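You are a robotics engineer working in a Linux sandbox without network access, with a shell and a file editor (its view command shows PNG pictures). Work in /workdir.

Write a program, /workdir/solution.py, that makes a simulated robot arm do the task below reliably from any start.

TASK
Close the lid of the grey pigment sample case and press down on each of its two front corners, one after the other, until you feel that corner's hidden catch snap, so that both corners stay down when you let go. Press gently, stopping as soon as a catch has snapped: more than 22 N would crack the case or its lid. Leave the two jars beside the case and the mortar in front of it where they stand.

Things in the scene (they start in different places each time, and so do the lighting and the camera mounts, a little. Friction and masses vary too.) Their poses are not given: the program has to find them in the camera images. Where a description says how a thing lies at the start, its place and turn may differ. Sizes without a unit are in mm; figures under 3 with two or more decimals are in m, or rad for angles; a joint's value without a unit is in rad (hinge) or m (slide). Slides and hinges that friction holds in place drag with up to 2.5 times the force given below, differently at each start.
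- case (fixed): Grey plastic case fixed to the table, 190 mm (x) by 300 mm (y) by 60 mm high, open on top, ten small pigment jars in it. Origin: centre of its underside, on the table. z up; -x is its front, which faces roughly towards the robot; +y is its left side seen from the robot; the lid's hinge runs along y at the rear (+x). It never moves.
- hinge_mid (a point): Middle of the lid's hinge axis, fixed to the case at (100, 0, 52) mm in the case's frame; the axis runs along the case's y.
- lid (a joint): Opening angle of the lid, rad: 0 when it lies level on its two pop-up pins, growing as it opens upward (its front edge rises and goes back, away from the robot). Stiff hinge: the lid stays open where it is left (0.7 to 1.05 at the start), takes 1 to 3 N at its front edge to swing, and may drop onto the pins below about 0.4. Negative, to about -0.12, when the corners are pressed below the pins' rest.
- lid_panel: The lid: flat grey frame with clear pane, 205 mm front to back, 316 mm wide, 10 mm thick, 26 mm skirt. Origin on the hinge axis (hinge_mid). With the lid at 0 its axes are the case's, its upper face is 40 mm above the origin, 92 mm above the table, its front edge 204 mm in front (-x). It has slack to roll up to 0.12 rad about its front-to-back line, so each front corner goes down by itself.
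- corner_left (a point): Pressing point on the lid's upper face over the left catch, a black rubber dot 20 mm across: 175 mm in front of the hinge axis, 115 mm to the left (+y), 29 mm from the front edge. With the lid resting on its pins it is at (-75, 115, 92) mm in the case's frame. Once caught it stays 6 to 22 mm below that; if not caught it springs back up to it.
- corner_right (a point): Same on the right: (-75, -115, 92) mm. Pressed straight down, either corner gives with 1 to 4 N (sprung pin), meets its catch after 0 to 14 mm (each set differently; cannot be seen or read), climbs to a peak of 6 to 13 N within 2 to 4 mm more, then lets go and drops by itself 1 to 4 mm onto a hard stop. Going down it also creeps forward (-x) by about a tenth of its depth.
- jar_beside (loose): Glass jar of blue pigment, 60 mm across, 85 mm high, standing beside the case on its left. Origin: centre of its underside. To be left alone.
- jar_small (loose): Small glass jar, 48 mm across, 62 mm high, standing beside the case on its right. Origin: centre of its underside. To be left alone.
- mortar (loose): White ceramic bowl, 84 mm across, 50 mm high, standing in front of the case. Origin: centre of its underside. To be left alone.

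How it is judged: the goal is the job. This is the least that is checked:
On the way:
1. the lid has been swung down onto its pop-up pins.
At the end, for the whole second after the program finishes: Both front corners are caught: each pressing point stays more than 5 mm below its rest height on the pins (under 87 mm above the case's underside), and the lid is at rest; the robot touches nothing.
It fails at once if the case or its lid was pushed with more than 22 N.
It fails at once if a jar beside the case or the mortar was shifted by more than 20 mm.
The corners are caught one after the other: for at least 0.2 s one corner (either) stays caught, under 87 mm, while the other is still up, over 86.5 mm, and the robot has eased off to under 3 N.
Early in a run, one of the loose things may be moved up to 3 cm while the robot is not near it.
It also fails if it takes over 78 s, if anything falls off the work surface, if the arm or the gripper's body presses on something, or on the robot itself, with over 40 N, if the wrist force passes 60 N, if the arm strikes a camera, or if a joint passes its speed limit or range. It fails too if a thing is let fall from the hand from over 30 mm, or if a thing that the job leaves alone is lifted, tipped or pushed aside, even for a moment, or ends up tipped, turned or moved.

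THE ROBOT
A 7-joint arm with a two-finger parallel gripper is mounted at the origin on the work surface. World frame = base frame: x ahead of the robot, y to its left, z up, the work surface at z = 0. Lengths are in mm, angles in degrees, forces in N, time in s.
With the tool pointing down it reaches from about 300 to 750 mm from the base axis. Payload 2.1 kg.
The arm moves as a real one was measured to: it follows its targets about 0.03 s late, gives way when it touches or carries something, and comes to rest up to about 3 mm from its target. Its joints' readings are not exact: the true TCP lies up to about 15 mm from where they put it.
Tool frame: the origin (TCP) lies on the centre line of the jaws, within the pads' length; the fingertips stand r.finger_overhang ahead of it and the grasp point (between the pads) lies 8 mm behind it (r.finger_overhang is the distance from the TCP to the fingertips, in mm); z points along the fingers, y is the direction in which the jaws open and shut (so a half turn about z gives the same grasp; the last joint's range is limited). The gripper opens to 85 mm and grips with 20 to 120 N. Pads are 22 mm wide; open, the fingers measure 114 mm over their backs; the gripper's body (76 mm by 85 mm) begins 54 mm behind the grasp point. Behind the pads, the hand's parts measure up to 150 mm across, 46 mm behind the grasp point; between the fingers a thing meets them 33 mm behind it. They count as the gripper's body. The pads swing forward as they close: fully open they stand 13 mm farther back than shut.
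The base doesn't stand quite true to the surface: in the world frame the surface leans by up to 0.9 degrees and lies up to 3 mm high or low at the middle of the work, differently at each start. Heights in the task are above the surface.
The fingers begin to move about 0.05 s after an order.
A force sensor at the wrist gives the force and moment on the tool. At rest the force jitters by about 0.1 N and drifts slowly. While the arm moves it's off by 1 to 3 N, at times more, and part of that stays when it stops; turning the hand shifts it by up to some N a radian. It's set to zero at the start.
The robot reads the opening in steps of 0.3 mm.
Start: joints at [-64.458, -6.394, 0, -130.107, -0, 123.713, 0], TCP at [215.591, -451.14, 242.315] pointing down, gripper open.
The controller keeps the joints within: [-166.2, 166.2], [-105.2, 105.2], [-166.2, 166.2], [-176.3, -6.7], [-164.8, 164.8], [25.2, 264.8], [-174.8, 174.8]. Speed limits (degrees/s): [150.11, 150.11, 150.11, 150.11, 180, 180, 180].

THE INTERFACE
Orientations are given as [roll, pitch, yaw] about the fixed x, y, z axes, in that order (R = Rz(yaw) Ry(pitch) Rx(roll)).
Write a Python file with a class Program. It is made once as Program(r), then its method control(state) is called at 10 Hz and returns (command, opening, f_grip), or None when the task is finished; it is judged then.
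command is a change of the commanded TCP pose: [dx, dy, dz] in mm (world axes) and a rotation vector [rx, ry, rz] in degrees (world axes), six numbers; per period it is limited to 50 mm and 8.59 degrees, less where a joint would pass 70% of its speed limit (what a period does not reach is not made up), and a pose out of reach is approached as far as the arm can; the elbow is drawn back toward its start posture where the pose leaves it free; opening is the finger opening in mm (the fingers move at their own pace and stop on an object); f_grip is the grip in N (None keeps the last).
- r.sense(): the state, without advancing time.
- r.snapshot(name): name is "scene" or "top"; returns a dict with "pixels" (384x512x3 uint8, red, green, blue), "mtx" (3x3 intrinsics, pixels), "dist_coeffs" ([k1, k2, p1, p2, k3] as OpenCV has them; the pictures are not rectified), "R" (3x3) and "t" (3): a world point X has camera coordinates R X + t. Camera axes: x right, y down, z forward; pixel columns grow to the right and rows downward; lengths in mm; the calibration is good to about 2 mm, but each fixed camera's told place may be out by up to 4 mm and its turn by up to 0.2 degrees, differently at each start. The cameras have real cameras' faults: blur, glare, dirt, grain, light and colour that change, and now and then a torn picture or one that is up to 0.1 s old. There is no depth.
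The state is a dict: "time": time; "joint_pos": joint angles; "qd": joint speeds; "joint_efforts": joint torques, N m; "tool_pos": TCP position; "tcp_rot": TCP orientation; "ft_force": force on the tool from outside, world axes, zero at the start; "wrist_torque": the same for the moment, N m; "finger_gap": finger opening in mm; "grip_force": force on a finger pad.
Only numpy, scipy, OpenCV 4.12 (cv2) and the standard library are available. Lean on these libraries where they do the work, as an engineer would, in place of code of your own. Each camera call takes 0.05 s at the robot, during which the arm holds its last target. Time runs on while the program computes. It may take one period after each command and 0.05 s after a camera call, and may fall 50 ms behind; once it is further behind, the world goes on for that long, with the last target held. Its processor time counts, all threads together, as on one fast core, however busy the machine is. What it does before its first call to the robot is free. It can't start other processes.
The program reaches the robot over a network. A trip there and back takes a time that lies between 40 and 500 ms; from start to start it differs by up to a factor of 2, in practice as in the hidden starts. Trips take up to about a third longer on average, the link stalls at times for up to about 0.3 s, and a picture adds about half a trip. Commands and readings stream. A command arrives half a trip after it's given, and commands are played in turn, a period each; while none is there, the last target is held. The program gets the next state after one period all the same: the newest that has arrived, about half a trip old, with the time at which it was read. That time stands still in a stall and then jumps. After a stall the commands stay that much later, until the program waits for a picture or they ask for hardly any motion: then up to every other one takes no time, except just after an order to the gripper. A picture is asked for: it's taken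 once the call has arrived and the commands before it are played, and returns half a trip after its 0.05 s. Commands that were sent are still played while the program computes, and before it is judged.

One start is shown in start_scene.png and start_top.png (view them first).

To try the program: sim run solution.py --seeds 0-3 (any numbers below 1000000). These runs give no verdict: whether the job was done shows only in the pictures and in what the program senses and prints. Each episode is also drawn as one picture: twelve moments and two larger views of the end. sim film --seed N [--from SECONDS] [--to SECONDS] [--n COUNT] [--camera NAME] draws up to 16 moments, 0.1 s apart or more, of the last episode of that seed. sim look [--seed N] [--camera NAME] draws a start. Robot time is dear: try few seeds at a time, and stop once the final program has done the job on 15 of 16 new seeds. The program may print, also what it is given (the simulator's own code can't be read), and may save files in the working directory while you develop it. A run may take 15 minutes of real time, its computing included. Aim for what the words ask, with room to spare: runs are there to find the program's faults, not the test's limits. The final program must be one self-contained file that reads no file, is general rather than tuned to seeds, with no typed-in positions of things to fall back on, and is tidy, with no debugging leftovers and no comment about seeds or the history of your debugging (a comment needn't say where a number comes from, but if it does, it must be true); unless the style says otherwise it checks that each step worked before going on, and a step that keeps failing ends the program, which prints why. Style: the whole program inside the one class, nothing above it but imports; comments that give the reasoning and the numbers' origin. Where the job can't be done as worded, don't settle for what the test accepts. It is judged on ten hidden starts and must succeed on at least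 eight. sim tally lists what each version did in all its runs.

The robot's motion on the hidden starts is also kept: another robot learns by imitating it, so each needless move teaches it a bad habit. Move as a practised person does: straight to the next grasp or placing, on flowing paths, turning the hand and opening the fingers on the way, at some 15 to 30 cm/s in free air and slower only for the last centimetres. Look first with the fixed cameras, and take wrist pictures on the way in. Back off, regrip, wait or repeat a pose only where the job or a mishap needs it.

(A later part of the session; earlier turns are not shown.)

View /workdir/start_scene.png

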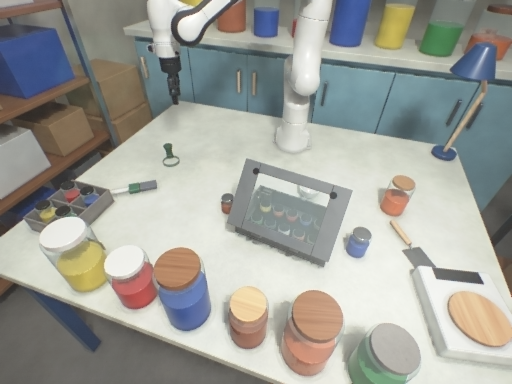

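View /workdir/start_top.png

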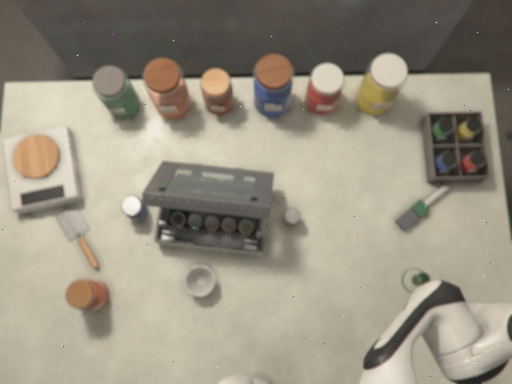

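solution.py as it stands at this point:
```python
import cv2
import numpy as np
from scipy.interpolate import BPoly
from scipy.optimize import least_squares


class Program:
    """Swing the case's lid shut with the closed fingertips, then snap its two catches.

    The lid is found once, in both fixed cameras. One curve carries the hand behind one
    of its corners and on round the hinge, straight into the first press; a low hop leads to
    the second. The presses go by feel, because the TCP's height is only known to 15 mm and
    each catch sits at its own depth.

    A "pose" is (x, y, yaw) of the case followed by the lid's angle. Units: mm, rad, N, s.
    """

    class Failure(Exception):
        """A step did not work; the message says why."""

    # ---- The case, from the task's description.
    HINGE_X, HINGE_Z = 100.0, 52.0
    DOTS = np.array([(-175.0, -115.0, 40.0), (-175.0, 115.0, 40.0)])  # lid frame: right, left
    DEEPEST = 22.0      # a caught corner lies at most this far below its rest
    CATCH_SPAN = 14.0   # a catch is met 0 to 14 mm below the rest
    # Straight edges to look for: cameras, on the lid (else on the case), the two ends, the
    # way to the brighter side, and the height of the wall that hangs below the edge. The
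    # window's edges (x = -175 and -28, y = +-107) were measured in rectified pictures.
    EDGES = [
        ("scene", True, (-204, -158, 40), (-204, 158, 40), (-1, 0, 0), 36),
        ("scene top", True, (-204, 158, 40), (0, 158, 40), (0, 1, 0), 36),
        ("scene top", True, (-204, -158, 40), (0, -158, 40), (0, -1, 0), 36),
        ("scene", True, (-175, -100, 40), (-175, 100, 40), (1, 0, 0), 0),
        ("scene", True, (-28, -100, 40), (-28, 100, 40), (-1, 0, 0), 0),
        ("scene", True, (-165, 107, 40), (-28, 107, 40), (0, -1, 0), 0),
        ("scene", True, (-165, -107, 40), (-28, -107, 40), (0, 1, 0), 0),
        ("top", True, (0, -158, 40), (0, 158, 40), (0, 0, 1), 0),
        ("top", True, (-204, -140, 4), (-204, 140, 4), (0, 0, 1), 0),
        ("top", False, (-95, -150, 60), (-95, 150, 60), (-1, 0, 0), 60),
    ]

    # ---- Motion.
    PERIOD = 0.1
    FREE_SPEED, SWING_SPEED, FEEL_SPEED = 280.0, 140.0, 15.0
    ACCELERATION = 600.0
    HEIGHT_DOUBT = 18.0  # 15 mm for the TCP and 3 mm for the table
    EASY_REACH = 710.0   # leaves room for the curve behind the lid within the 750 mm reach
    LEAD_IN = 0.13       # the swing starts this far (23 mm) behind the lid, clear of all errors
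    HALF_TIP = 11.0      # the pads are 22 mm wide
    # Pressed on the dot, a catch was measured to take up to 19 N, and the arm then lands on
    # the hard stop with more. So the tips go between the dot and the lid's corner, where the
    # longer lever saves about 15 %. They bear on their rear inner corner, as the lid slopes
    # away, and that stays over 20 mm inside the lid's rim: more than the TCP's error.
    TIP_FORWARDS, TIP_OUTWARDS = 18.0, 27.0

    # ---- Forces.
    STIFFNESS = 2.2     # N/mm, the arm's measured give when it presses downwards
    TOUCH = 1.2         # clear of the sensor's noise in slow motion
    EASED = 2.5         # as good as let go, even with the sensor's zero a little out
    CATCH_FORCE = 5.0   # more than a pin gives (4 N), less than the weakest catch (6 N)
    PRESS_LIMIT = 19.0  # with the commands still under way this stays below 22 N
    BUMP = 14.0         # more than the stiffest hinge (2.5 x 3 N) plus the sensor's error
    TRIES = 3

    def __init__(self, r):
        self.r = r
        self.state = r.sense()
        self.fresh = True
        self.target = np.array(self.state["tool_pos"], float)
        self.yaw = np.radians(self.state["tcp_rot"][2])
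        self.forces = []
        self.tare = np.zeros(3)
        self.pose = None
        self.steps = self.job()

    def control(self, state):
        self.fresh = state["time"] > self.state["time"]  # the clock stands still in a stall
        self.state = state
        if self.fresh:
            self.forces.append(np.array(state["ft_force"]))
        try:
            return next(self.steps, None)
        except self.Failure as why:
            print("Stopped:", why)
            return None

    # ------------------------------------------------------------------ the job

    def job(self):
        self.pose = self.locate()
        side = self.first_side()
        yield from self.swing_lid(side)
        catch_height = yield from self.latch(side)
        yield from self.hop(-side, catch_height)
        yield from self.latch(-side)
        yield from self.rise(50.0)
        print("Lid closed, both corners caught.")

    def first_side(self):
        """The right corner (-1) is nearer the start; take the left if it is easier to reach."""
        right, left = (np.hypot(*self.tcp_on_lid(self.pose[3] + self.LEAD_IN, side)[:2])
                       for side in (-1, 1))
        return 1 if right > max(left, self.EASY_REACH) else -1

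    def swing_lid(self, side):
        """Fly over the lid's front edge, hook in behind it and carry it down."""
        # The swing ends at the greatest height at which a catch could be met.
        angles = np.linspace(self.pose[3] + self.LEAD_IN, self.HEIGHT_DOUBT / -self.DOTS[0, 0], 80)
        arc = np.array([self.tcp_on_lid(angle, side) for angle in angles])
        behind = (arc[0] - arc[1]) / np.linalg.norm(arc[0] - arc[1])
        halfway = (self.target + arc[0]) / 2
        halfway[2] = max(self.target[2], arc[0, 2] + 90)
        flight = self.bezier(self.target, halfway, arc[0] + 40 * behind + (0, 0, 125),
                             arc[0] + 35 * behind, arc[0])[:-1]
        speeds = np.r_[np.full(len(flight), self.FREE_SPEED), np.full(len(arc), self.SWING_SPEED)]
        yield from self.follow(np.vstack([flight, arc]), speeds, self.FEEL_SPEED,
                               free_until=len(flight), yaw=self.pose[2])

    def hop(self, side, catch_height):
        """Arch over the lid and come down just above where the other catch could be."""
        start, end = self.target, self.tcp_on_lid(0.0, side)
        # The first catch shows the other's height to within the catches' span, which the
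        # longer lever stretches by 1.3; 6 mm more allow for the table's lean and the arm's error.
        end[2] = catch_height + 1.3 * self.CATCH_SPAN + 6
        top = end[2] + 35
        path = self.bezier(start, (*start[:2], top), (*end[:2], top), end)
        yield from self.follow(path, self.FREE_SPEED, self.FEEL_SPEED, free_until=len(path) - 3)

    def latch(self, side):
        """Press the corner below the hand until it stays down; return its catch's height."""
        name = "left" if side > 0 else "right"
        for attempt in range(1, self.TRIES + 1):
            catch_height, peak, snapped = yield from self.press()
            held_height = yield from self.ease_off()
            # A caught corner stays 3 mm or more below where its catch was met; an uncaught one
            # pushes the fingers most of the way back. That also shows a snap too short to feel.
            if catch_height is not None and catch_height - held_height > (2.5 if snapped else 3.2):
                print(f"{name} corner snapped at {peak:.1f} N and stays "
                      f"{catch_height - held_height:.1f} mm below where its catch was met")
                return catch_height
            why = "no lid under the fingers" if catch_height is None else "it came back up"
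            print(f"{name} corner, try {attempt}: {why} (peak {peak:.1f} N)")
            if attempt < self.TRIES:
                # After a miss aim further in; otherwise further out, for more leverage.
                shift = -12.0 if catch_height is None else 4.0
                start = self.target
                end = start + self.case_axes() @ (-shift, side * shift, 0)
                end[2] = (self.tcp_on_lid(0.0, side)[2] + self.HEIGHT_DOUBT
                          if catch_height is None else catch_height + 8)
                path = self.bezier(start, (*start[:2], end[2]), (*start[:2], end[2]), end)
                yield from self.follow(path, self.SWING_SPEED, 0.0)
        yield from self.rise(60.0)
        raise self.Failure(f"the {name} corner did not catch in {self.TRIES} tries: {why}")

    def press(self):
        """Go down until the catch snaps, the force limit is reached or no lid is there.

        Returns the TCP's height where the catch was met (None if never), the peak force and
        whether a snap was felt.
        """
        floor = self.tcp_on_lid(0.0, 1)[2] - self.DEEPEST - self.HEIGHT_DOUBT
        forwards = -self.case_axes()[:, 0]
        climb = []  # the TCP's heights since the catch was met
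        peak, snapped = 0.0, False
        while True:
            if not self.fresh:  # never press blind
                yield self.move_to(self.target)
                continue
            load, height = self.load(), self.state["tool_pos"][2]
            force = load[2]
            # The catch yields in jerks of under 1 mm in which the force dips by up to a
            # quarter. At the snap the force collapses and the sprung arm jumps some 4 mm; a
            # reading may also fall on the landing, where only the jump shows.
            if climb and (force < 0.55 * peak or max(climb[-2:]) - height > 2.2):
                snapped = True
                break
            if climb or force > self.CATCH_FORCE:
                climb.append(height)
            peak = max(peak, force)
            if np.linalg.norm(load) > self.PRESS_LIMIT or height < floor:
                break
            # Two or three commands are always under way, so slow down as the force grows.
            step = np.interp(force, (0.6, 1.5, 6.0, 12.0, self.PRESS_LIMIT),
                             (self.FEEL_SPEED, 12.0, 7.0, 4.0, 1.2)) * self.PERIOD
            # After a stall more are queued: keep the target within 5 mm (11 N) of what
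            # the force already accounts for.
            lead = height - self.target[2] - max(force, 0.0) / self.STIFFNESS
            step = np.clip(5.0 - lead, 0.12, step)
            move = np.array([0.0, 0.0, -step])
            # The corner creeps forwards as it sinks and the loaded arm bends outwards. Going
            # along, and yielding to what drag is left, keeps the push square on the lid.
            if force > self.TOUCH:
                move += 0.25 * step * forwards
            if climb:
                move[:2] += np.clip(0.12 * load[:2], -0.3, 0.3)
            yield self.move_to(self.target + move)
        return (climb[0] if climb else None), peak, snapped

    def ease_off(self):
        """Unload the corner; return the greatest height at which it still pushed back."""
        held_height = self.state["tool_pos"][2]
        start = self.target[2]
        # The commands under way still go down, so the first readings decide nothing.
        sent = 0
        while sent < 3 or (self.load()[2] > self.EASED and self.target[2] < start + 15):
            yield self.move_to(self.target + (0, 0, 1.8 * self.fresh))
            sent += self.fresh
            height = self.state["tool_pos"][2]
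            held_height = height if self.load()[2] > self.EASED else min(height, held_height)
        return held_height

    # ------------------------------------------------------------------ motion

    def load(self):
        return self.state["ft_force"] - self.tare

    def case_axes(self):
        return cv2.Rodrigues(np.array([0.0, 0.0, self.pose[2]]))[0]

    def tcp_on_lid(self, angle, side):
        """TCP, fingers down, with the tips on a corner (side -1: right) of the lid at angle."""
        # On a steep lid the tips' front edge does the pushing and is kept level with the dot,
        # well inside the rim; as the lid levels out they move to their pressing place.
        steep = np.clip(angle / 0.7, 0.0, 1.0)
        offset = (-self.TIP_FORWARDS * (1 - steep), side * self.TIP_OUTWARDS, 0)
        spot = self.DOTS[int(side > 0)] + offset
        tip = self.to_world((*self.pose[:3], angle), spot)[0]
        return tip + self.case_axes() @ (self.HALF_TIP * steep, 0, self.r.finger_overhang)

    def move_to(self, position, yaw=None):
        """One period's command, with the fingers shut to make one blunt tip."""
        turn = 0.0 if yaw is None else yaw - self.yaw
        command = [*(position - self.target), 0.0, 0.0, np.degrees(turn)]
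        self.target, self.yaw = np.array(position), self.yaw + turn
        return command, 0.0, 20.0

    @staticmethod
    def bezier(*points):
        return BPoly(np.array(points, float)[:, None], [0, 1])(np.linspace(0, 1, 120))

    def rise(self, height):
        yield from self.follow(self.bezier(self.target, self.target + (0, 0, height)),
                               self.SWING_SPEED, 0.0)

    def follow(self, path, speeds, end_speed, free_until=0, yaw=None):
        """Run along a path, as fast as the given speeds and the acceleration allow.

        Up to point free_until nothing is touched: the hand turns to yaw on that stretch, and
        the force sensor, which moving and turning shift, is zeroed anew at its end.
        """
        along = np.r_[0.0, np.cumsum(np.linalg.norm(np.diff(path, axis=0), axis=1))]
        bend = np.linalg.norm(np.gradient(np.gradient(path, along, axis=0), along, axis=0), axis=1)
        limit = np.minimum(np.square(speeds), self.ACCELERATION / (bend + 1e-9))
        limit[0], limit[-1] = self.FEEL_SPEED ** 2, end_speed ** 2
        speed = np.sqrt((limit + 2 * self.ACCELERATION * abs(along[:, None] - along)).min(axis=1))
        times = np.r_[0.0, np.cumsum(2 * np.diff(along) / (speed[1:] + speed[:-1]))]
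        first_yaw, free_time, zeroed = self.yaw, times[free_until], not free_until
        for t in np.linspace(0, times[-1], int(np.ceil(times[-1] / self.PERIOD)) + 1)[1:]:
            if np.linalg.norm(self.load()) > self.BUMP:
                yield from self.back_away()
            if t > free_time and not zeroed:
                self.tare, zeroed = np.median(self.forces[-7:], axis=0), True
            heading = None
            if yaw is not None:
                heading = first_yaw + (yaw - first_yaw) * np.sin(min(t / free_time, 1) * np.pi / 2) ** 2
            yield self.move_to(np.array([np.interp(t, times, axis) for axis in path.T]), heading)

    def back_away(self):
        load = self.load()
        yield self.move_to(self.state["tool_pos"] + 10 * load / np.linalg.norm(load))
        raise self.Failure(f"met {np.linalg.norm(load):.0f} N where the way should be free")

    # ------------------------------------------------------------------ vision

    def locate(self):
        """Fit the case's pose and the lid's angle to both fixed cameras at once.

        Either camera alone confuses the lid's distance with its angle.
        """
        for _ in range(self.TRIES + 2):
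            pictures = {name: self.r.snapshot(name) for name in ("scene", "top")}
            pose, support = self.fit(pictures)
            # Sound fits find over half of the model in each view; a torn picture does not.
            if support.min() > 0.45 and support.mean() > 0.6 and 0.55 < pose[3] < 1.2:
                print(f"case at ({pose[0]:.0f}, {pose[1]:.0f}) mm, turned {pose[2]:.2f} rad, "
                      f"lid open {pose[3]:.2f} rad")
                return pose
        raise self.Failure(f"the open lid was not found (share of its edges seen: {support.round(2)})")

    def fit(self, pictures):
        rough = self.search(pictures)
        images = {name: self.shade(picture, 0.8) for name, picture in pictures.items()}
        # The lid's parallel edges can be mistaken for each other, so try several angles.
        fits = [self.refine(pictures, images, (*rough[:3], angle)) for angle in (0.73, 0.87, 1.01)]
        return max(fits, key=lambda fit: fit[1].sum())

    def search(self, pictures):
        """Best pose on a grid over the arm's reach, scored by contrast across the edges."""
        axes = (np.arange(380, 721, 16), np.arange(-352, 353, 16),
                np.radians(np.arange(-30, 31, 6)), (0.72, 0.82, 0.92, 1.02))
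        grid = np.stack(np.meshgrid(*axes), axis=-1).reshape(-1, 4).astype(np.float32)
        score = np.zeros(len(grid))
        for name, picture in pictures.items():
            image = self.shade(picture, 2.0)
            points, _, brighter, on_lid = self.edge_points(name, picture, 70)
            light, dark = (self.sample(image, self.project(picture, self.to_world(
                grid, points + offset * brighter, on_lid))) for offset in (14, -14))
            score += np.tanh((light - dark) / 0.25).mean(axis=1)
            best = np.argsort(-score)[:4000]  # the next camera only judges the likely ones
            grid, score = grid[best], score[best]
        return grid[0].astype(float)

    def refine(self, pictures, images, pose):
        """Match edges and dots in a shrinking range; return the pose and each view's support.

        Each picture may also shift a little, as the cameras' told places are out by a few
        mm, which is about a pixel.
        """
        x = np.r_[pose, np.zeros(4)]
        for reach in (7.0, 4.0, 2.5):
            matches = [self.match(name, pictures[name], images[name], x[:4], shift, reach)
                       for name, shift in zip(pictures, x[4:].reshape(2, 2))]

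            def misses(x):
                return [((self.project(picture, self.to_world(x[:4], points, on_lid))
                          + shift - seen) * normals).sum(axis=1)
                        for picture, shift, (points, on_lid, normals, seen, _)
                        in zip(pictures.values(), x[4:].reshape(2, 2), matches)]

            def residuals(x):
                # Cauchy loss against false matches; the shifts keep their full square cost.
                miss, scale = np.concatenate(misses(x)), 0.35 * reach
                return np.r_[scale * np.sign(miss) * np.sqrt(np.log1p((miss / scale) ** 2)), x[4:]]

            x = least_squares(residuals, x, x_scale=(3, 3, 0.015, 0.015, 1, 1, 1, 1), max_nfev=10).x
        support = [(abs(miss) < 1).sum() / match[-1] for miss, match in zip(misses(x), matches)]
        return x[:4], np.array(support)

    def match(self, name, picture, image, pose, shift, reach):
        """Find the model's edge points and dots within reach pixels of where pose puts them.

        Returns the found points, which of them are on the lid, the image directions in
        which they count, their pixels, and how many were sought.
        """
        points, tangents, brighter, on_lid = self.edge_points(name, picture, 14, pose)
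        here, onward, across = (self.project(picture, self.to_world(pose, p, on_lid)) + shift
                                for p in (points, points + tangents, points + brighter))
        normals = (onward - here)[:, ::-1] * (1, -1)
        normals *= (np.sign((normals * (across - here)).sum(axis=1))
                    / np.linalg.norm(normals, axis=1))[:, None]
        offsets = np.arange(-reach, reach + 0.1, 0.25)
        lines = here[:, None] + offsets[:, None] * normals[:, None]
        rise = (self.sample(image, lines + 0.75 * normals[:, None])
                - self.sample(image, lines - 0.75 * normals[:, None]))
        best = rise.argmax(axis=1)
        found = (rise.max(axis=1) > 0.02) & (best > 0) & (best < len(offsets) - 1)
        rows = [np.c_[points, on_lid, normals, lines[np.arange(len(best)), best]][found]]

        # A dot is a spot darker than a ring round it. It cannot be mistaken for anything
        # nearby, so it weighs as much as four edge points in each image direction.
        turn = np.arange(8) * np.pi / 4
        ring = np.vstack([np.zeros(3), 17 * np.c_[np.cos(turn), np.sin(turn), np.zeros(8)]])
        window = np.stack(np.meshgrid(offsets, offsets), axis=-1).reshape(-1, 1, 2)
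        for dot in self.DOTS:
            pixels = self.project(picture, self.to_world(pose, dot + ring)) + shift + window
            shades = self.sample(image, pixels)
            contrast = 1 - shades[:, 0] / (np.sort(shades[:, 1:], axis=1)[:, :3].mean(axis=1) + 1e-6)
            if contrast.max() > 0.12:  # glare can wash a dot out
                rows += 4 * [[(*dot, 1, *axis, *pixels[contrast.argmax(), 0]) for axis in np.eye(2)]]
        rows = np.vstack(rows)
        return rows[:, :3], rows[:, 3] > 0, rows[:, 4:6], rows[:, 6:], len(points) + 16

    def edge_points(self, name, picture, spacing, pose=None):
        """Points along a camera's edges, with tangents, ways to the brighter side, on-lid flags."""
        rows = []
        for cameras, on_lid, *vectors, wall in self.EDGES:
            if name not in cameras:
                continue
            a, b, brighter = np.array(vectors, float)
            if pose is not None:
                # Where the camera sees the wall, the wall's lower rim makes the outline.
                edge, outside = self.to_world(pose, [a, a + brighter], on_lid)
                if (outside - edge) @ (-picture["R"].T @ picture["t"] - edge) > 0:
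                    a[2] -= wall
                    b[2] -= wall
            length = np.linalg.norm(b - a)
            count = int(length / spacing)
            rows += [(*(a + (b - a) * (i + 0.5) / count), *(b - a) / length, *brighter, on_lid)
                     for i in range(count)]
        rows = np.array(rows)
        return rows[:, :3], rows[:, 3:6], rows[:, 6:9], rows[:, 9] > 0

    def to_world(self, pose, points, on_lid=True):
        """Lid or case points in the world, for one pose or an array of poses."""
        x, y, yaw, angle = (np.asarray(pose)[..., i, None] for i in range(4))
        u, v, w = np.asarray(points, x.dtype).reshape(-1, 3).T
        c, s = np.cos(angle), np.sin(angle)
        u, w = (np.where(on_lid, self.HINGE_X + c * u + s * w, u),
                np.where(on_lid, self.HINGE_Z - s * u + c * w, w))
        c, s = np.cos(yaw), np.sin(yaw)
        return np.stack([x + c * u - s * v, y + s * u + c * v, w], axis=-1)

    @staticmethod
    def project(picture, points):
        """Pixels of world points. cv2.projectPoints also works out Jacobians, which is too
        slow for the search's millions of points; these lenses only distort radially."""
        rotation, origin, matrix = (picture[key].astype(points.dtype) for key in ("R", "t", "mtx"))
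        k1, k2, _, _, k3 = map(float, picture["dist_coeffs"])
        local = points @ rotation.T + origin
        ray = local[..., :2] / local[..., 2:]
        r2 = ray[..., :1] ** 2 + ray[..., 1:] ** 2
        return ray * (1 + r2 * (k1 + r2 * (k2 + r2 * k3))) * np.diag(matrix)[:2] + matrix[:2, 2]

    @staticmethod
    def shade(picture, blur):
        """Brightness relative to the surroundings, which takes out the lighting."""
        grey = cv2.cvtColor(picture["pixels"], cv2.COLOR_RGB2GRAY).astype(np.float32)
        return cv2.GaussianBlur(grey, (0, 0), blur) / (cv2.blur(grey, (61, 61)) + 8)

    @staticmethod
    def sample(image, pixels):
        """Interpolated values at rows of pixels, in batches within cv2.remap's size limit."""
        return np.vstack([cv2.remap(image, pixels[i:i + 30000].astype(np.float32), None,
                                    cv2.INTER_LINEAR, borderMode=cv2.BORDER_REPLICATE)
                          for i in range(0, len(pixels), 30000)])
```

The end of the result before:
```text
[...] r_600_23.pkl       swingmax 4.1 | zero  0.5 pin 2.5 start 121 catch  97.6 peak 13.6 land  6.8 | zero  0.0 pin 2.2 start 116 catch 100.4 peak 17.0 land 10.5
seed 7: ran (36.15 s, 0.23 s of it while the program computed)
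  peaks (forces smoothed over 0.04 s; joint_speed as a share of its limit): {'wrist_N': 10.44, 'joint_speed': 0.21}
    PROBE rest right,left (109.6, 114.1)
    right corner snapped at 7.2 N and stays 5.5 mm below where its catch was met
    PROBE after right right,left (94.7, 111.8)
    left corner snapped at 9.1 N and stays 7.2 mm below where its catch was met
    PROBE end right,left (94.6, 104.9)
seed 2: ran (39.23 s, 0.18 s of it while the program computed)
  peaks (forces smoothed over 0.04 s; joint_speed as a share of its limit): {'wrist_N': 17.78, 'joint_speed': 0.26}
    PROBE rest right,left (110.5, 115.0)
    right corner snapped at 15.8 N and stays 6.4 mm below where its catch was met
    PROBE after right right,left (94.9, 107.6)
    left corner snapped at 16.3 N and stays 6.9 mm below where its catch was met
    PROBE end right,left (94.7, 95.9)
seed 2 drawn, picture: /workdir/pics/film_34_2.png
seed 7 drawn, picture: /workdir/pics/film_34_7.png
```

```bash
cd /workdir; python3 - <<'E'
s=open('probe.py').read()
s=s.replace('''        while s.state['ft_force'][2]-f0<thr and s.target[2]>65: yield s.move_to(s.target-(0,0,1.0))
''','''        tr=[];n=0
        while n<4 and s.target[2]>65:
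            yield s.move_to(s.target-(0,0,1.0)); f=s.state['ft_force'][2]-f0; n+=f>thr
            if f>4.5: break
            tr.append('%.1f:%.1f'%(s.state['tool_pos'][2],f))
        print('PROBE',side,*tr[-14:])
''').replace("p[2]=120;","p[2]=124;").replace("        yield from s.both('rest',1,1.4)\n","        yield from s.both('rest',1,1.4)\n        yield from s.touch(1,1.4)\n").replace("        yield from s.to(1); yield from s.latch(1)\n        yield from s.both('end',1,1.4)\n","").replace("yield from s.both('after right',-1,1.4)","yield from s.touch(1,1.4)")
open('probe2.py','w').write(s)
E
sim run probe2.py --seeds 0,2 | grep -E "seed .*:|wrist|corner|PROBE|Stop|rror"
```

```text
seed 0: ran (26.73 s, 0.16 s of it while the program computed)
  peaks (forces smoothed over 0.04 s; joint_speed as a share of its limit): {'wrist_N': 13.28, 'joint_speed': 0.21}
    PROBE 1 123.8:-0.1 123.8:0.1 123.3:0.2 122.0:0.2 120.9:1.5 120.2:1.4 119.4:1.5 118.4:2.0 117.3:1.8
    PROBE -1 122.1:-0.2 120.8:-0.2 119.9:-0.0 119.1:0.0 118.1:-0.0 117.0:-0.3 116.0:-0.5 115.1:-0.4 114.1:0.4 113.5:0.9 112.8:1.6 111.8:2.2 110.7:2.4 109.7:2.5
    PROBE rest right,left (109.7, 117.3)
    PROBE 1 123.2:0.2 122.2:0.6 120.9:0.1 119.8:0.1 119.0:0.1 118.0:0.2 117.0:0.1 115.9:0.1 115.0:-0.1 114.0:0.9 113.6:1.8 113.2:2.5 112.0:2.8 110.8:2.8
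    right corner snapped at 12.7 N and stays 6.4 mm below where its catch was met
    PROBE 1 115.9:0.1 115.0:0.1 114.0:0.1 113.0:0.2 112.0:0.3 111.0:0.3 110.2:0.9 109.8:1.4 109.8:1.4 109.8:1.4 108.4:2.2 108.0:2.3 106.8:2.4 105.6:2.6
seed 2: ran (28.77 s, 0.18 s of it while the program computed)
  peaks (forces smoothed over 0.04 s; joint_speed as a share of its limit): {'wrist_N': 16.06, 'joint_speed': 0.26}
    PROBE 1 122.9:-0.0 121.8:-0.1 120.6:-0.1 119.4:0.1 118.7:1.3 118.1:1.3 117.1:1.3 116.0:1.3 115.0:1.2 114.0:1.0 113.2:1.6 112.2:2.2 111.4:2.4 110.5:2.6
    PROBE -1 118.6:-0.0 117.6:-0.2 116.5:-0.1 115.5:0.3 114.5:0.1 113.5:0.4 112.5:-0.1 111.5:0.0 110.5:-0.1 109.5:0.2 108.6:2.0 108.4:2.2 107.8:2.7 106.7:2.5
    PROBE rest right,left (106.7, 110.5)
    PROBE 1 119.4:-0.0 118.5:0.2 117.5:0.4 116.5:0.6 115.5:0.2 114.5:0.2 113.5:0.2 112.5:0.3 111.5:0.3 110.5:1.3 110.2:2.1 109.8:2.4 108.7:2.4 107.5:2.5
    right corner snapped at 15.8 N and stays 6.2 mm below where its catch was met
    PROBE 1 116.8:0.3 115.8:0.1 114.8:0.2 113.8:-0.0 112.8:-0.1 111.8:-0.1 110.8:0.1 109.8:-0.0 108.8:-0.3 108.0:0.8 107.6:1.6 107.0:1.9 106.0:2.2 104.8:2.6
seed 0 drawn, picture: /workdir/pics/film_36_0.png
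seed 2 drawn, picture: /workdir/pics/film_36_2.png
```

```bash
cd /workdir; python3 - <<'E'
s=open('solution.py').read()
def rep(a,b):
    global s
    assert s.count(a)==1,a
    s=s.replace(a,b)
rep('''    CATCH_FORCE = 5.0   # more than a pin gives (4 N), less than the weakest catch (6 N)
''','''    PIN_FORCE = 4.0     # the most that a pop-up pin gives
    CATCH_FORCE = 5.0   # between that and the weakest catch (6 N)
''')
rep('''        peak, snapped = 0.0, False
''','''        peak, peak_height, snapped = 0.0, None, False
''')
rep('''            if climb and (force < 0.55 * peak or max(climb[-2:]) - height > 2.2):
                snapped = True
                break
''','''            collapsed = peak > self.PIN_FORCE and force < 0.55 * peak
            if collapsed or (climb and max(climb[-2:]) - height > 2.2):
                climb, snapped = climb or [peak_height], True  # a weak catch may show no climb
                break
''')
rep('''            peak = max(peak, force)
''','''            if force > peak:
                peak, peak_height = force, height
''')
rep('''        start, end = self.target, self.tcp_on_lid(0.0, side)
''','''        end = self.tcp_on_lid(0.0, side)
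''')
rep('''        top = end[2] + 35
        path = self.bezier(start, (*start[:2], top), (*end[:2], top), end)
        yield from self.follow(path, self.FREE_SPEED, self.FEEL_SPEED, free_until=len(path) - 3)
''','''        yield from self.arch(end)
''')
rep('''                start = self.target
                end = start + self.case_axes() @ (-shift, side * shift, 0)
''','''                end = self.target + self.case_axes() @ (-shift, side * shift, 0)
''')
rep('''                path = self.bezier(start, (*start[:2], end[2]), (*start[:2], end[2]), end)
                yield from self.follow(path, self.SWING_SPEED, 0.0)
''','''                yield from self.arch(end)
''')
rep('''    def rise(self, height):
''','''    def arch(self, end):
        """Leave straight up and arrive straight down, so that the tips never drag on the lid."""
        top = end[2] + 30
        path = self.bezier(self.target, (*self.target[:2], top), (*end[:2], top), end)
        yield from self.follow(path, self.FREE_SPEED, self.FEEL_SPEED, free_until=len(path) - 3)

    def rise(self, height):
''')
a=s.index('        for _ in range(self.TRIES + 2):'); b=s.index('    def fit(')
s=s[:a]+'''        fits = []
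        for _ in range(self.TRIES):
            fits.append(self.fit({name: self.r.snapshot(name) for name in ("scene", "top")}))
            pose, support = max(fits, key=lambda fit: fit[1].sum())
            # Sound fits find 55 to 95 % of the model in each view. Less may be a spoilt
            # picture, so look again; if it stays so, it is the light, and the best fit serves.
            if support.min() > 0.5 and support.mean() > 0.62:
                break
        if support.min() < 0.35 or support.mean() < 0.5 or not 0.55 < pose[3] < 1.2:
            raise self.Failure(f"the open lid was not found (share of it seen: {support.round(2)})")
        print(f"case at ({pose[0]:.0f}, {pose[1]:.0f}) mm, turned {pose[2]:.2f} rad, "
              f"lid open {pose[3]:.2f} rad (share of it seen: {support.round(2)})")
        return pose

'''+s[b:]
open('solution.py','w').write(s)
open('fault.py','w').write(s+'''
_P=Program
class Program(_P):
    n=0
    def press(s):
        s.n+=1; s.PRESS_LIMIT=8.0 if s.n==1 else 19.0
        return (yield from super().press())
    def hop(s,side,h):
        s.TIP_FORWARDS=48.
        yield from super().hop(side,h)
''')
E
sim run fault.py --seeds 6 | grep -vE "drawn"; sed -n 1,275p solution.py
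```

```text
seed 6: ran (31.46 s, 0.18 s of it while the program computed)
  peaks (forces smoothed over 0.04 s; joint_speed as a share of its limit): {'wrist_N': 15.37, 'joint_speed': 0.21}
  printed:
    case at (514, 25) mm, turned -0.07 rad, lid open 0.85 rad (share of it seen: [0.91 0.75])
    right corner, try 1: it came back up (peak 8.2 N)
    right corner snapped at 11.3 N and stays 6.2 mm below where its catch was met
    left corner, try 1: no lid under the fingers (peak 0.0 N)
    left corner, try 2: no lid under the fingers (peak 2.4 N)
    left corner snapped at 14.4 N and stays 6.9 mm below where its catch was met
    Lid closed, both corners caught.
1 run
import cv2
import numpy as np
from scipy.interpolate import BPoly
from scipy.optimize import least_squares


class Program:
    """Swing the case's lid shut with the closed fingertips, then snap its two catches.

    The lid is found once, in both fixed cameras. One curve carries the hand behind one
    of its corners and on round the hinge, straight into the first press; a low hop leads to
    the second. The presses go by feel, because the TCP's height is only known to 15 mm and
    each catch sits at its own depth.

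    A "pose" is (x, y, yaw) of the case followed by the lid's angle. Units: mm, rad, N, s.
    """

    class Failure(Exception):
        """A step did not work; the message says why."""

    # ---- The case, from the task's description.
    HINGE_X, HINGE_Z = 100.0, 52.0
    DOTS = np.array([(-175.0, -115.0, 40.0), (-175.0, 115.0, 40.0)])  # lid frame: right, left
    DEEPEST = 22.0      # a caught corner lies at most this far below its rest
    CATCH_SPAN = 14.0   # a catch is met 0 to 14 mm below the rest
    # Straight edges to look for: cameras, on the lid (else on the case), the two ends, the
    # way to the brighter side, and the height of the wall that hangs below the edge. The
    # window's edges (x = -175 and -28, y = +-107) were measured in rectified pictures.
    EDGES = [
        ("scene", True, (-204, -158, 40), (-204, 158, 40), (-1, 0, 0), 36),
        ("scene top", True, (-204, 158, 40), (0, 158, 40), (0, 1, 0), 36),
        ("scene top", True, (-204, -158, 40), (0, -158, 40), (0, -1, 0), 36),
        ("scene", True, (-175, -100, 40), (-175, 100, 40), (1, 0, 0), 0),
        ("scene", True, (-28, -100, 40), (-28, 100, 40), (-1, 0, 0), 0),
        ("scene", True, (-165, 107, 40), (-28, 107, 40), (0, -1, 0), 0),
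        ("scene", True, (-165, -107, 40), (-28, -107, 40), (0, 1, 0), 0),
        ("top", True, (0, -158, 40), (0, 158, 40), (0, 0, 1), 0),
        ("top", True, (-204, -140, 4), (-204, 140, 4), (0, 0, 1), 0),
        ("top", False, (-95, -150, 60), (-95, 150, 60), (-1, 0, 0), 60),
    ]

    # ---- Motion.
    PERIOD = 0.1
    FREE_SPEED, SWING_SPEED, FEEL_SPEED = 280.0, 140.0, 15.0
    ACCELERATION = 600.0
    HEIGHT_DOUBT = 18.0  # 15 mm for the TCP and 3 mm for the table
    EASY_REACH = 710.0   # leaves room for the curve behind the lid within the 750 mm reach
    LEAD_IN = 0.13       # the swing starts this far (23 mm) behind the lid, clear of all errors
    HALF_TIP = 11.0      # the pads are 22 mm wide
    # Pressed on the dot, a catch was measured to take up to 19 N, and the arm then lands on
    # the hard stop with more. So the tips go between the dot and the lid's corner, where the
    # longer lever saves about 15 %. They bear on their rear inner corner, as the lid slopes
    # away, and that stays over 20 mm inside the lid's rim: more than the TCP's error.
    TIP_FORWARDS, TIP_OUTWARDS = 18.0, 27.0

    # ---- Forces.
    STIFFNESS = 2.2     # N/mm, the arm's measured give when it presses downwards
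    TOUCH = 1.2         # clear of the sensor's noise in slow motion
    EASED = 2.5         # as good as let go, even with the sensor's zero a little out
    PIN_FORCE = 4.0     # the most that a pop-up pin gives
    CATCH_FORCE = 5.0   # between that and the weakest catch (6 N)
    PRESS_LIMIT = 19.0  # with the commands still under way this stays below 22 N
    BUMP = 14.0         # more than the stiffest hinge (2.5 x 3 N) plus the sensor's error
    TRIES = 3

    def __init__(self, r):
        self.r = r
        self.state = r.sense()
        self.fresh = True
        self.target = np.array(self.state["tool_pos"], float)
        self.yaw = np.radians(self.state["tcp_rot"][2])
        self.forces = []
        self.tare = np.zeros(3)
        self.pose = None
        self.steps = self.job()

    def control(self, state):
        self.fresh = state["time"] > self.state["time"]  # the clock stands still in a stall
        self.state = state
        if self.fresh:
            self.forces.append(np.array(state["ft_force"]))
        try:
            return next(self.steps, None)
        except self.Failure as why:
            print("Stopped:", why)
            return None

    # ------------------------------------------------------------------ the job

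    def job(self):
        self.pose = self.locate()
        side = self.first_side()
        yield from self.swing_lid(side)
        catch_height = yield from self.latch(side)
        yield from self.hop(-side, catch_height)
        yield from self.latch(-side)
        yield from self.rise(50.0)
        print("Lid closed, both corners caught.")

    def first_side(self):
        """The right corner (-1) is nearer the start; take the left if it is easier to reach."""
        right, left = (np.hypot(*self.tcp_on_lid(self.pose[3] + self.LEAD_IN, side)[:2])
                       for side in (-1, 1))
        return 1 if right > max(left, self.EASY_REACH) else -1

    def swing_lid(self, side):
        """Fly over the lid's front edge, hook in behind it and carry it down."""
        # The swing ends at the greatest height at which a catch could be met.
        angles = np.linspace(self.pose[3] + self.LEAD_IN, self.HEIGHT_DOUBT / -self.DOTS[0, 0], 80)
        arc = np.array([self.tcp_on_lid(angle, side) for angle in angles])
        behind = (arc[0] - arc[1]) / np.linalg.norm(arc[0] - arc[1])
        halfway = (self.target + arc[0]) / 2
        halfway[2] = max(self.target[2], arc[0, 2] + 90)
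        flight = self.bezier(self.target, halfway, arc[0] + 40 * behind + (0, 0, 125),
                             arc[0] + 35 * behind, arc[0])[:-1]
        speeds = np.r_[np.full(len(flight), self.FREE_SPEED), np.full(len(arc), self.SWING_SPEED)]
        yield from self.follow(np.vstack([flight, arc]), speeds, self.FEEL_SPEED,
                               free_until=len(flight), yaw=self.pose[2])

    def hop(self, side, catch_height):
        """Arch over the lid and come down just above where the other catch could be."""
        end = self.tcp_on_lid(0.0, side)
        # The first catch shows the other's height to within the catches' span, which the
        # longer lever stretches by 1.3; 6 mm more allow for the table's lean and the arm's error.
        end[2] = catch_height + 1.3 * self.CATCH_SPAN + 6
        yield from self.arch(end)

    def latch(self, side):
        """Press the corner below the hand until it stays down; return its catch's height."""
        name = "left" if side > 0 else "right"
        for attempt in range(1, self.TRIES + 1):
            catch_height, peak, snapped = yield from self.press()
            held_height = yield from self.ease_off()
            # A caught corner stays 3 mm or more below where its catch was met; an uncaught one
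            # pushes the fingers most of the way back. That also shows a snap too short to feel.
            if catch_height is not None and catch_height - held_height > (2.5 if snapped else 3.2):
                print(f"{name} corner snapped at {peak:.1f} N and stays "
                      f"{catch_height - held_height:.1f} mm below where its catch was met")
                return catch_height
            why = "no lid under the fingers" if catch_height is None else "it came back up"
            print(f"{name} corner, try {attempt}: {why} (peak {peak:.1f} N)")
            if attempt < self.TRIES:
                # After a miss aim further in; otherwise further out, for more leverage.
                shift = -12.0 if catch_height is None else 4.0
                end = self.target + self.case_axes() @ (-shift, side * shift, 0)
                end[2] = (self.tcp_on_lid(0.0, side)[2] + self.HEIGHT_DOUBT
                          if catch_height is None else catch_height + 8)
                yield from self.arch(end)
        yield from self.rise(60.0)
        raise self.Failure(f"the {name} corner did not catch in {self.TRIES} tries: {why}")

    def press(self):
        """Go down until the catch snaps, the force limit is reached or no lid is there.

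        Returns the TCP's height where the catch was met (None if never), the peak force and
        whether a snap was felt.
        """
        floor = self.tcp_on_lid(0.0, 1)[2] - self.DEEPEST - self.HEIGHT_DOUBT
        forwards = -self.case_axes()[:, 0]
        climb = []  # the TCP's heights since the catch was met
        peak, peak_height, snapped = 0.0, None, False
        while True:
            if not self.fresh:  # never press blind
                yield self.move_to(self.target)
                continue
            load, height = self.load(), self.state["tool_pos"][2]
            force = load[2]
            # The catch yields in jerks of under 1 mm in which the force dips by up to a
            # quarter. At the snap the force collapses and the sprung arm jumps some 4 mm; a
            # reading may also fall on the landing, where only the jump shows.
            collapsed = peak > self.PIN_FORCE and force < 0.55 * peak
            if collapsed or (climb and max(climb[-2:]) - height > 2.2):
                climb, snapped = climb or [peak_height], True  # a weak catch may show no climb
                break
            if climb or force > self.CATCH_FORCE:
                climb.append(height)
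            if force > peak:
                peak, peak_height = force, height
            if np.linalg.norm(load) > self.PRESS_LIMIT or height < floor:
                break
            # Two or three commands are always under way, so slow down as the force grows.
            step = np.interp(force, (0.6, 1.5, 6.0, 12.0, self.PRESS_LIMIT),
                             (self.FEEL_SPEED, 12.0, 7.0, 4.0, 1.2)) * self.PERIOD
            # After a stall more are queued: keep the target within 5 mm (11 N) of what
            # the force already accounts for.
            lead = height - self.target[2] - max(force, 0.0) / self.STIFFNESS
            step = np.clip(5.0 - lead, 0.12, step)
            move = np.array([0.0, 0.0, -step])
            # The corner creeps forwards as it sinks and the loaded arm bends outwards. Going
            # along, and yielding to what drag is left, keeps the push square on the lid.
            if force > self.TOUCH:
                move += 0.25 * step * forwards
            if climb:
                move[:2] += np.clip(0.12 * load[:2], -0.3, 0.3)
            yield self.move_to(self.target + move)
        return (climb[0] if climb else None), peak, snapped

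    def ease_off(self):
        """Unload the corner; return the greatest height at which it still pushed back."""
        held_height = self.state["tool_pos"][2]
        start = self.target[2]
        # The commands under way still go down, so the first readings decide nothing.
        sent = 0
        while sent < 3 or (self.load()[2] > self.EASED and self.target[2] < start + 15):
            yield self.move_to(self.target + (0, 0, 1.8 * self.fresh))
            sent += self.fresh
            height = self.state["tool_pos"][2]
            held_height = height if self.load()[2] > self.EASED else min(height, held_height)
        return held_height

    # ------------------------------------------------------------------ motion

    def load(self):
        return self.state["ft_force"] - self.tare

    def case_axes(self):
        return cv2.Rodrigues(np.array([0.0, 0.0, self.pose[2]]))[0]

    def tcp_on_lid(self, angle, side):
        """TCP, fingers down, with the tips on a corner (side -1: right) of the lid at angle."""
        # On a steep lid the tips' front edge does the pushing and is kept level with the dot,
        # well inside the rim; as the lid levels out they move to their pressing place.
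        steep = np.clip(angle / 0.7, 0.0, 1.0)
        offset = (-self.TIP_FORWARDS * (1 - steep), side * self.TIP_OUTWARDS, 0)
        spot = self.DOTS[int(side > 0)] + offset
        tip = self.to_world((*self.pose[:3], angle), spot)[0]
        return tip + self.case_axes() @ (self.HALF_TIP * steep, 0, self.r.finger_overhang)

    def move_to(self, position, yaw=None):
        """One period's command, with the fingers shut to make one blunt tip."""
        turn = 0.0 if yaw is None else yaw - self.yaw
        command = [*(position - self.target), 0.0, 0.0, np.degrees(turn)]
        self.target, self.yaw = np.array(position), self.yaw + turn
        return command, 0.0, 20.0

    @staticmethod
    def bezier(*points):
        return BPoly(np.array(points, float)[:, None], [0, 1])(np.linspace(0, 1, 120))

    def arch(self, end):
        """Leave straight up and arrive straight down, so that the tips never drag on the lid."""
        top = end[2] + 30
        path = self.bezier(self.target, (*self.target[:2], top), (*end[:2], top), end)
        yield from self.follow(path, self.FREE_SPEED, self.FEEL_SPEED, free_until=len(path) - 3)

    def rise(self, height):
        yield from self.follow(self.bezier(self.target, self.target + (0, 0, height)),
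                               self.SWING_SPEED, 0.0)

    def follow(self, path, speeds, end_speed, free_until=0, yaw=None):
        """Run along a path, as fast as the given speeds and the acceleration allow.

        Up to point free_until nothing is touched: the hand turns to yaw on that stretch, and
        the force sensor, which moving and turning shift, is zeroed anew at its end.
        """
        along = np.r_[0.0, np.cumsum(np.linalg.norm(np.diff(path, axis=0), axis=1))]
        bend = np.linalg.norm(np.gradient(np.gradient(path, along, axis=0), along, axis=0), axis=1)
        limit = np.minimum(np.square(speeds), self.ACCELERATION / (bend + 1e-9))
        limit[0], limit[-1] = self.FEEL_SPEED ** 2, end_speed ** 2
        speed = np.sqrt((limit + 2 * self.ACCELERATION * abs(along[:, None] - along)).min(axis=1))
        times = np.r_[0.0, np.cumsum(2 * np.diff(along) / (speed[1:] + speed[:-1]))]
        first_yaw, free_time, zeroed = self.yaw, times[free_until], not free_until
        for t in np.linspace(0, times[-1], int(np.ceil(times[-1] / self.PERIOD)) + 1)[1:]:
            if np.linalg.norm(self.load()) > self.BUMP:
                yield from self.back_away()
            if t > free_time and not zeroed:
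                self.tare, zeroed = np.median(self.forces[-7:], axis=0), True
            heading = None
            if yaw is not None:
                heading = first_yaw + (yaw - first_yaw) * np.sin(min(t / free_time, 1) * np.pi / 2) ** 2
            yield self.move_to(np.array([np.interp(t, times, axis) for axis in path.T]), heading)

    def back_away(self):
        load = self.load()
        yield self.move_to(self.state["tool_pos"] + 10 * load / np.linalg.norm(load))
```

```bash
cd /workdir; python3 - <<'E'
s=open('solution.py').read()
def rep(a,b):
    global s
    assert s.count(a)==1,a
    s=s.replace(a,b)
rep('''        floor = self.tcp_on_lid(0.0, 1)[2]''','''        # After a stall the arm runs late, and a bump on its way here must not pass for a catch.
        for _ in range(12):
            if self.lead() < 8.0:
                break
            yield self.move_to(self.target)
        floor = self.tcp_on_lid(0.0, 1)[2]''')
rep('''            # After a stall more are queued: keep the target within 5 mm (11 N) of what
            # the force already accounts for.
            lead = height - self.target[2] - max(force, 0.0) / self.STIFFNESS
            step = np.clip(5.0 - lead, 0.12, step)
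''','''            # After a stall more are queued: never have over 5 mm (11 N) still to come.
            step = np.clip(5.0 - self.lead(), 0.12, step)
''')
rep('''    def case_axes(self):''','''    def lead(self):
        """Downward travel that is ordered but shows neither as motion nor as force yet."""
        sag = max(self.load()[2], 0.0) / self.STIFFNESS
        return self.state["tool_pos"][2] - self.target[2] - sag

    def case_axes(self):''')
rep("saves about 15 %. They bear on their rear inner corner, as the lid slopes","saves 10 to 15 %. They bear on their rear inner corner, as the lid slopes")
rep('''dips by up to a
            # quarter.''','''dips by about a
            # quarter.''')
rep('''                heading = first_yaw + (yaw - first_yaw) * np.sin(min(t / free_time, 1) * np.pi / 2) ** 2
''','''                turned = np.sin(min(t / free_time, 1) * np.pi / 2) ** 2
                heading = first_yaw + (yaw - first_yaw) * turned
''')
rep('''            contrast = 1 - shades[:, 0] / (np.sort(shades[:, 1:], axis=1)[:, :3].mean(axis=1) + 1e-6)
''','''            frame = np.sort(shades[:, 1:], axis=1)[:, :3].mean(axis=1)  # leaves out the window
            contrast = 1 - shades[:, 0] / (frame + 1e-6)
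''')
open('solution.py','w').write(s)
E
sim run solution.py --seeds 100-107 | grep -v "printed:"
```

```text
seed 100: ran (16.01 s, 0.23 s of it while the program computed)
  peaks (forces smoothed over 0.04 s; joint_speed as a share of its limit): {'wrist_N': 15.66, 'joint_speed': 0.23}
    case at (565, 64) mm, turned -0.16 rad, lid open 0.95 rad (share of it seen: [0.77 0.78])
    right corner snapped at 14.0 N and stays 6.8 mm below where its catch was met
    left corner snapped at 16.1 N and stays 6.5 mm below where its catch was met
    Lid closed, both corners caught.
seed 101: ran (15.13 s, 0.23 s of it while the program computed)
  peaks (forces smoothed over 0.04 s; joint_speed as a share of its limit): {'wrist_N': 11.19, 'joint_speed': 0.23}
    case at (539, 118) mm, turned 0.25 rad, lid open 0.90 rad (share of it seen: [1.   0.86])
    right corner snapped at 10.1 N and stays 5.7 mm below where its catch was met
    left corner snapped at 10.5 N and stays 7.1 mm below where its catch was met
    Lid closed, both corners caught.
seed 102: ran (15.67 s, 0.23 s of it while the program computed)
  peaks (forces smoothed over 0.04 s; joint_speed as a share of its limit): {'wrist_N': 11.86, 'joint_speed': 0.33}
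    case at (614, -153) mm, turned 0.07 rad, lid open 0.71 rad (share of it seen: [0.71 0.6 ])
    right corner snapped at 11.8 N and stays 5.8 mm below where its catch was met
    left corner snapped at 11.8 N and stays 6.1 mm below where its catch was met
    Lid closed, both corners caught.
seed 103: ran (14.92 s, 0.18 s of it while the program computed)
  peaks (forces smoothed over 0.04 s; joint_speed as a share of its limit): {'wrist_N': 11.98, 'joint_speed': 0.22}
    case at (562, 45) mm, turned 0.21 rad, lid open 0.79 rad (share of it seen: [0.94 0.93])
    right corner snapped at 10.8 N and stays 6.3 mm below where its catch was met
    left corner snapped at 12.3 N and stays 8.0 mm below where its catch was met
    Lid closed, both corners caught.
seed 104: ran (15.09 s, 0.17 s of it while the program computed)
  peaks (forces smoothed over 0.04 s; joint_speed as a share of its limit): {'wrist_N': 15.64, 'joint_speed': 0.21}
    case at (501, 22) mm, turned 0.15 rad, lid open 0.74 rad (share of it seen: [0.95 0.67])
    right corner snapped at 12.9 N and stays 5.6 mm below where its catch was met
    left corner snapped at 14.6 N and stays 6.2 mm below where its catch was met
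    Lid closed, both corners caught.
seed 105: ran (15.11 s, 0.2 s of it while the program computed)
  peaks (forces smoothed over 0.04 s; joint_speed as a share of its limit): {'wrist_N': 13.83, 'joint_speed': 0.23}
    case at (523, 143) mm, turned 0.01 rad, lid open 0.93 rad (share of it seen: [0.75 0.77])
    right corner snapped at 11.3 N and stays 5.8 mm below where its catch was met
    left corner snapped at 13.3 N and stays 6.9 mm below where its catch was met
    Lid closed, both corners caught.
seed 106: ran (17.32 s, 0.13 s of it while the program computed)
  peaks (forces smoothed over 0.04 s; joint_speed as a share of its limit): {'wrist_N': 13.68, 'joint_speed': 0.2}
    case at (482, -46) mm, turned 0.06 rad, lid open 0.86 rad (share of it seen: [0.96 0.96])
    right corner snapped at 11.5 N and stays 6.3 mm below where its catch was met
    left corner snapped at 14.5 N and stays 6.3 mm below where its catch was met
    Lid closed, both corners caught.
seed 107: ran (14.32 s, 0.21 s of it while the program computed)
  peaks (forces smoothed over 0.04 s; joint_speed as a share of its limit): {'wrist_N': 12.96, 'joint_speed': 0.19}
    case at (504, -95) mm, turned 0.14 rad, lid open 0.76 rad (share of it seen: [0.96 0.79])
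    right corner snapped at 11.4 N and stays 5.6 mm below where its catch was met
    left corner snapped at 12.6 N and stays 6.8 mm below where its catch was met
    Lid closed, both corners caught.
seed 100 drawn, picture: /workdir/pics/film_45_100.png
seed 101 drawn, picture: /workdir/pics/film_45_101.png
seed 102 drawn, picture: /workdir/pics/film_45_102.png
seed 103 drawn, picture: /workdir/pics/film_45_103.png
seed 104 drawn, picture: /workdir/pics/film_45_104.png
seed 105 drawn, picture: /workdir/pics/film_45_105.png
seed 106 drawn, picture: /workdir/pics/film_45_106.png
seed 107 drawn, picture: /workdir/pics/film_45_107.png
8 run
```

```bash
cd /workdir; sim run solution.py --seeds 108-115 | grep -v "printed:"
```

View /workdir/pics/film_45_102.png

```text
seed 108: ran (13.42 s, 0.28 s of it while the program computed)
  peaks (forces smoothed over 0.04 s; joint_speed as a share of its limit): {'wrist_N': 12.56, 'joint_speed': 0.2}
    case at (496, -26) mm, turned -0.09 rad, lid open 0.82 rad (share of it seen: [0.71 0.7 ])
    right corner snapped at 10.5 N and stays 6.3 mm below where its catch was met
    left corner snapped at 12.2 N and stays 6.4 mm below where its catch was met
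    Lid closed, both corners caught.
seed 109: ran (15.33 s, 0.17 s of it while the program computed)
  peaks (forces smoothed over 0.04 s; joint_speed as a share of its limit): {'wrist_N': 14.09, 'joint_speed': 0.24}
    case at (516, -105) mm, turned 0.17 rad, lid open 1.01 rad (share of it seen: [0.83 0.62])
    right corner snapped at 13.0 N and stays 6.2 mm below where its catch was met
    left corner snapped at 14.3 N and stays 6.7 mm below where its catch was met
    Lid closed, both corners caught.
seed 110: ran (15.12 s, 0.17 s of it while the program computed)
  peaks (forces smoothed over 0.04 s; joint_speed as a share of its limit): {'wrist_N': 13.99, 'joint_speed': 0.2}
    case at (542, 55) mm, turned 0.00 rad, lid open 0.71 rad (share of it seen: [0.88 0.8 ])
    right corner snapped at 12.1 N and stays 6.4 mm below where its catch was met
    left corner snapped at 14.3 N and stays 6.9 mm below where its catch was met
    Lid closed, both corners caught.
seed 111: ran (13.18 s, 0.23 s of it while the program computed)
  peaks (forces smoothed over 0.04 s; joint_speed as a share of its limit): {'wrist_N': 11.5, 'joint_speed': 0.19}
    case at (468, -73) mm, turned -0.12 rad, lid open 0.72 rad (share of it seen: [0.88 0.71])
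    right corner snapped at 10.3 N and stays 5.9 mm below where its catch was met
    left corner snapped at 11.8 N and stays 7.0 mm below where its catch was met
    Lid closed, both corners caught.
seed 112: ran (13.97 s, 0.22 s of it while the program computed)
  peaks (forces smoothed over 0.04 s; joint_speed as a share of its limit): {'wrist_N': 12.09, 'joint_speed': 0.25}
    case at (472, 180) mm, turned -0.29 rad, lid open 0.82 rad (share of it seen: [0.82 0.62])
    right corner snapped at 11.6 N and stays 5.3 mm below where its catch was met
    left corner snapped at 9.3 N and stays 6.7 mm below where its catch was met
    Lid closed, both corners caught.
seed 113: ran (15.69 s, 0.21 s of it while the program computed)
  peaks (forces smoothed over 0.04 s; joint_speed as a share of its limit): {'wrist_N': 17.91, 'joint_speed': 0.27}
    case at (509, -177) mm, turned 0.06 rad, lid open 0.99 rad (share of it seen: [0.87 0.72])
    right corner snapped at 16.8 N and stays 5.8 mm below where its catch was met
    left corner snapped at 17.5 N and stays 7.7 mm below where its catch was met
    Lid closed, both corners caught.
seed 114: ran (14.14 s, 0.23 s of it while the program computed)
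  peaks (forces smoothed over 0.04 s; joint_speed as a share of its limit): {'wrist_N': 11.67, 'joint_speed': 0.22}
    case at (459, 80) mm, turned -0.28 rad, lid open 0.87 rad (share of it seen: [0.79 0.79])
    right corner snapped at 10.4 N and stays 5.5 mm below where its catch was met
    left corner snapped at 12.3 N and stays 6.6 mm below where its catch was met
    Lid closed, both corners caught.
seed 115: ran (2.6 s, 0.52 s of it while the program computed)
  peaks (forces smoothed over 0.04 s; joint_speed as a share of its limit): {'wrist_N': 0.05, 'joint_speed': 0.0}
    Stopped: the open lid was not found (share of it seen: [0.14 0.37])
seed 108 drawn, picture: /workdir/pics/film_53_108.png
seed 109 drawn, picture: /workdir/pics/film_53_109.png
seed 110 drawn, picture: /workdir/pics/film_53_110.png
seed 111 drawn, picture: /workdir/pics/film_53_111.png
seed 112 drawn, picture: /workdir/pics/film_53_112.png
seed 113 drawn, picture: /workdir/pics/film_53_113.png
seed 114 drawn, picture: /workdir/pics/film_53_114.png
8 run
```

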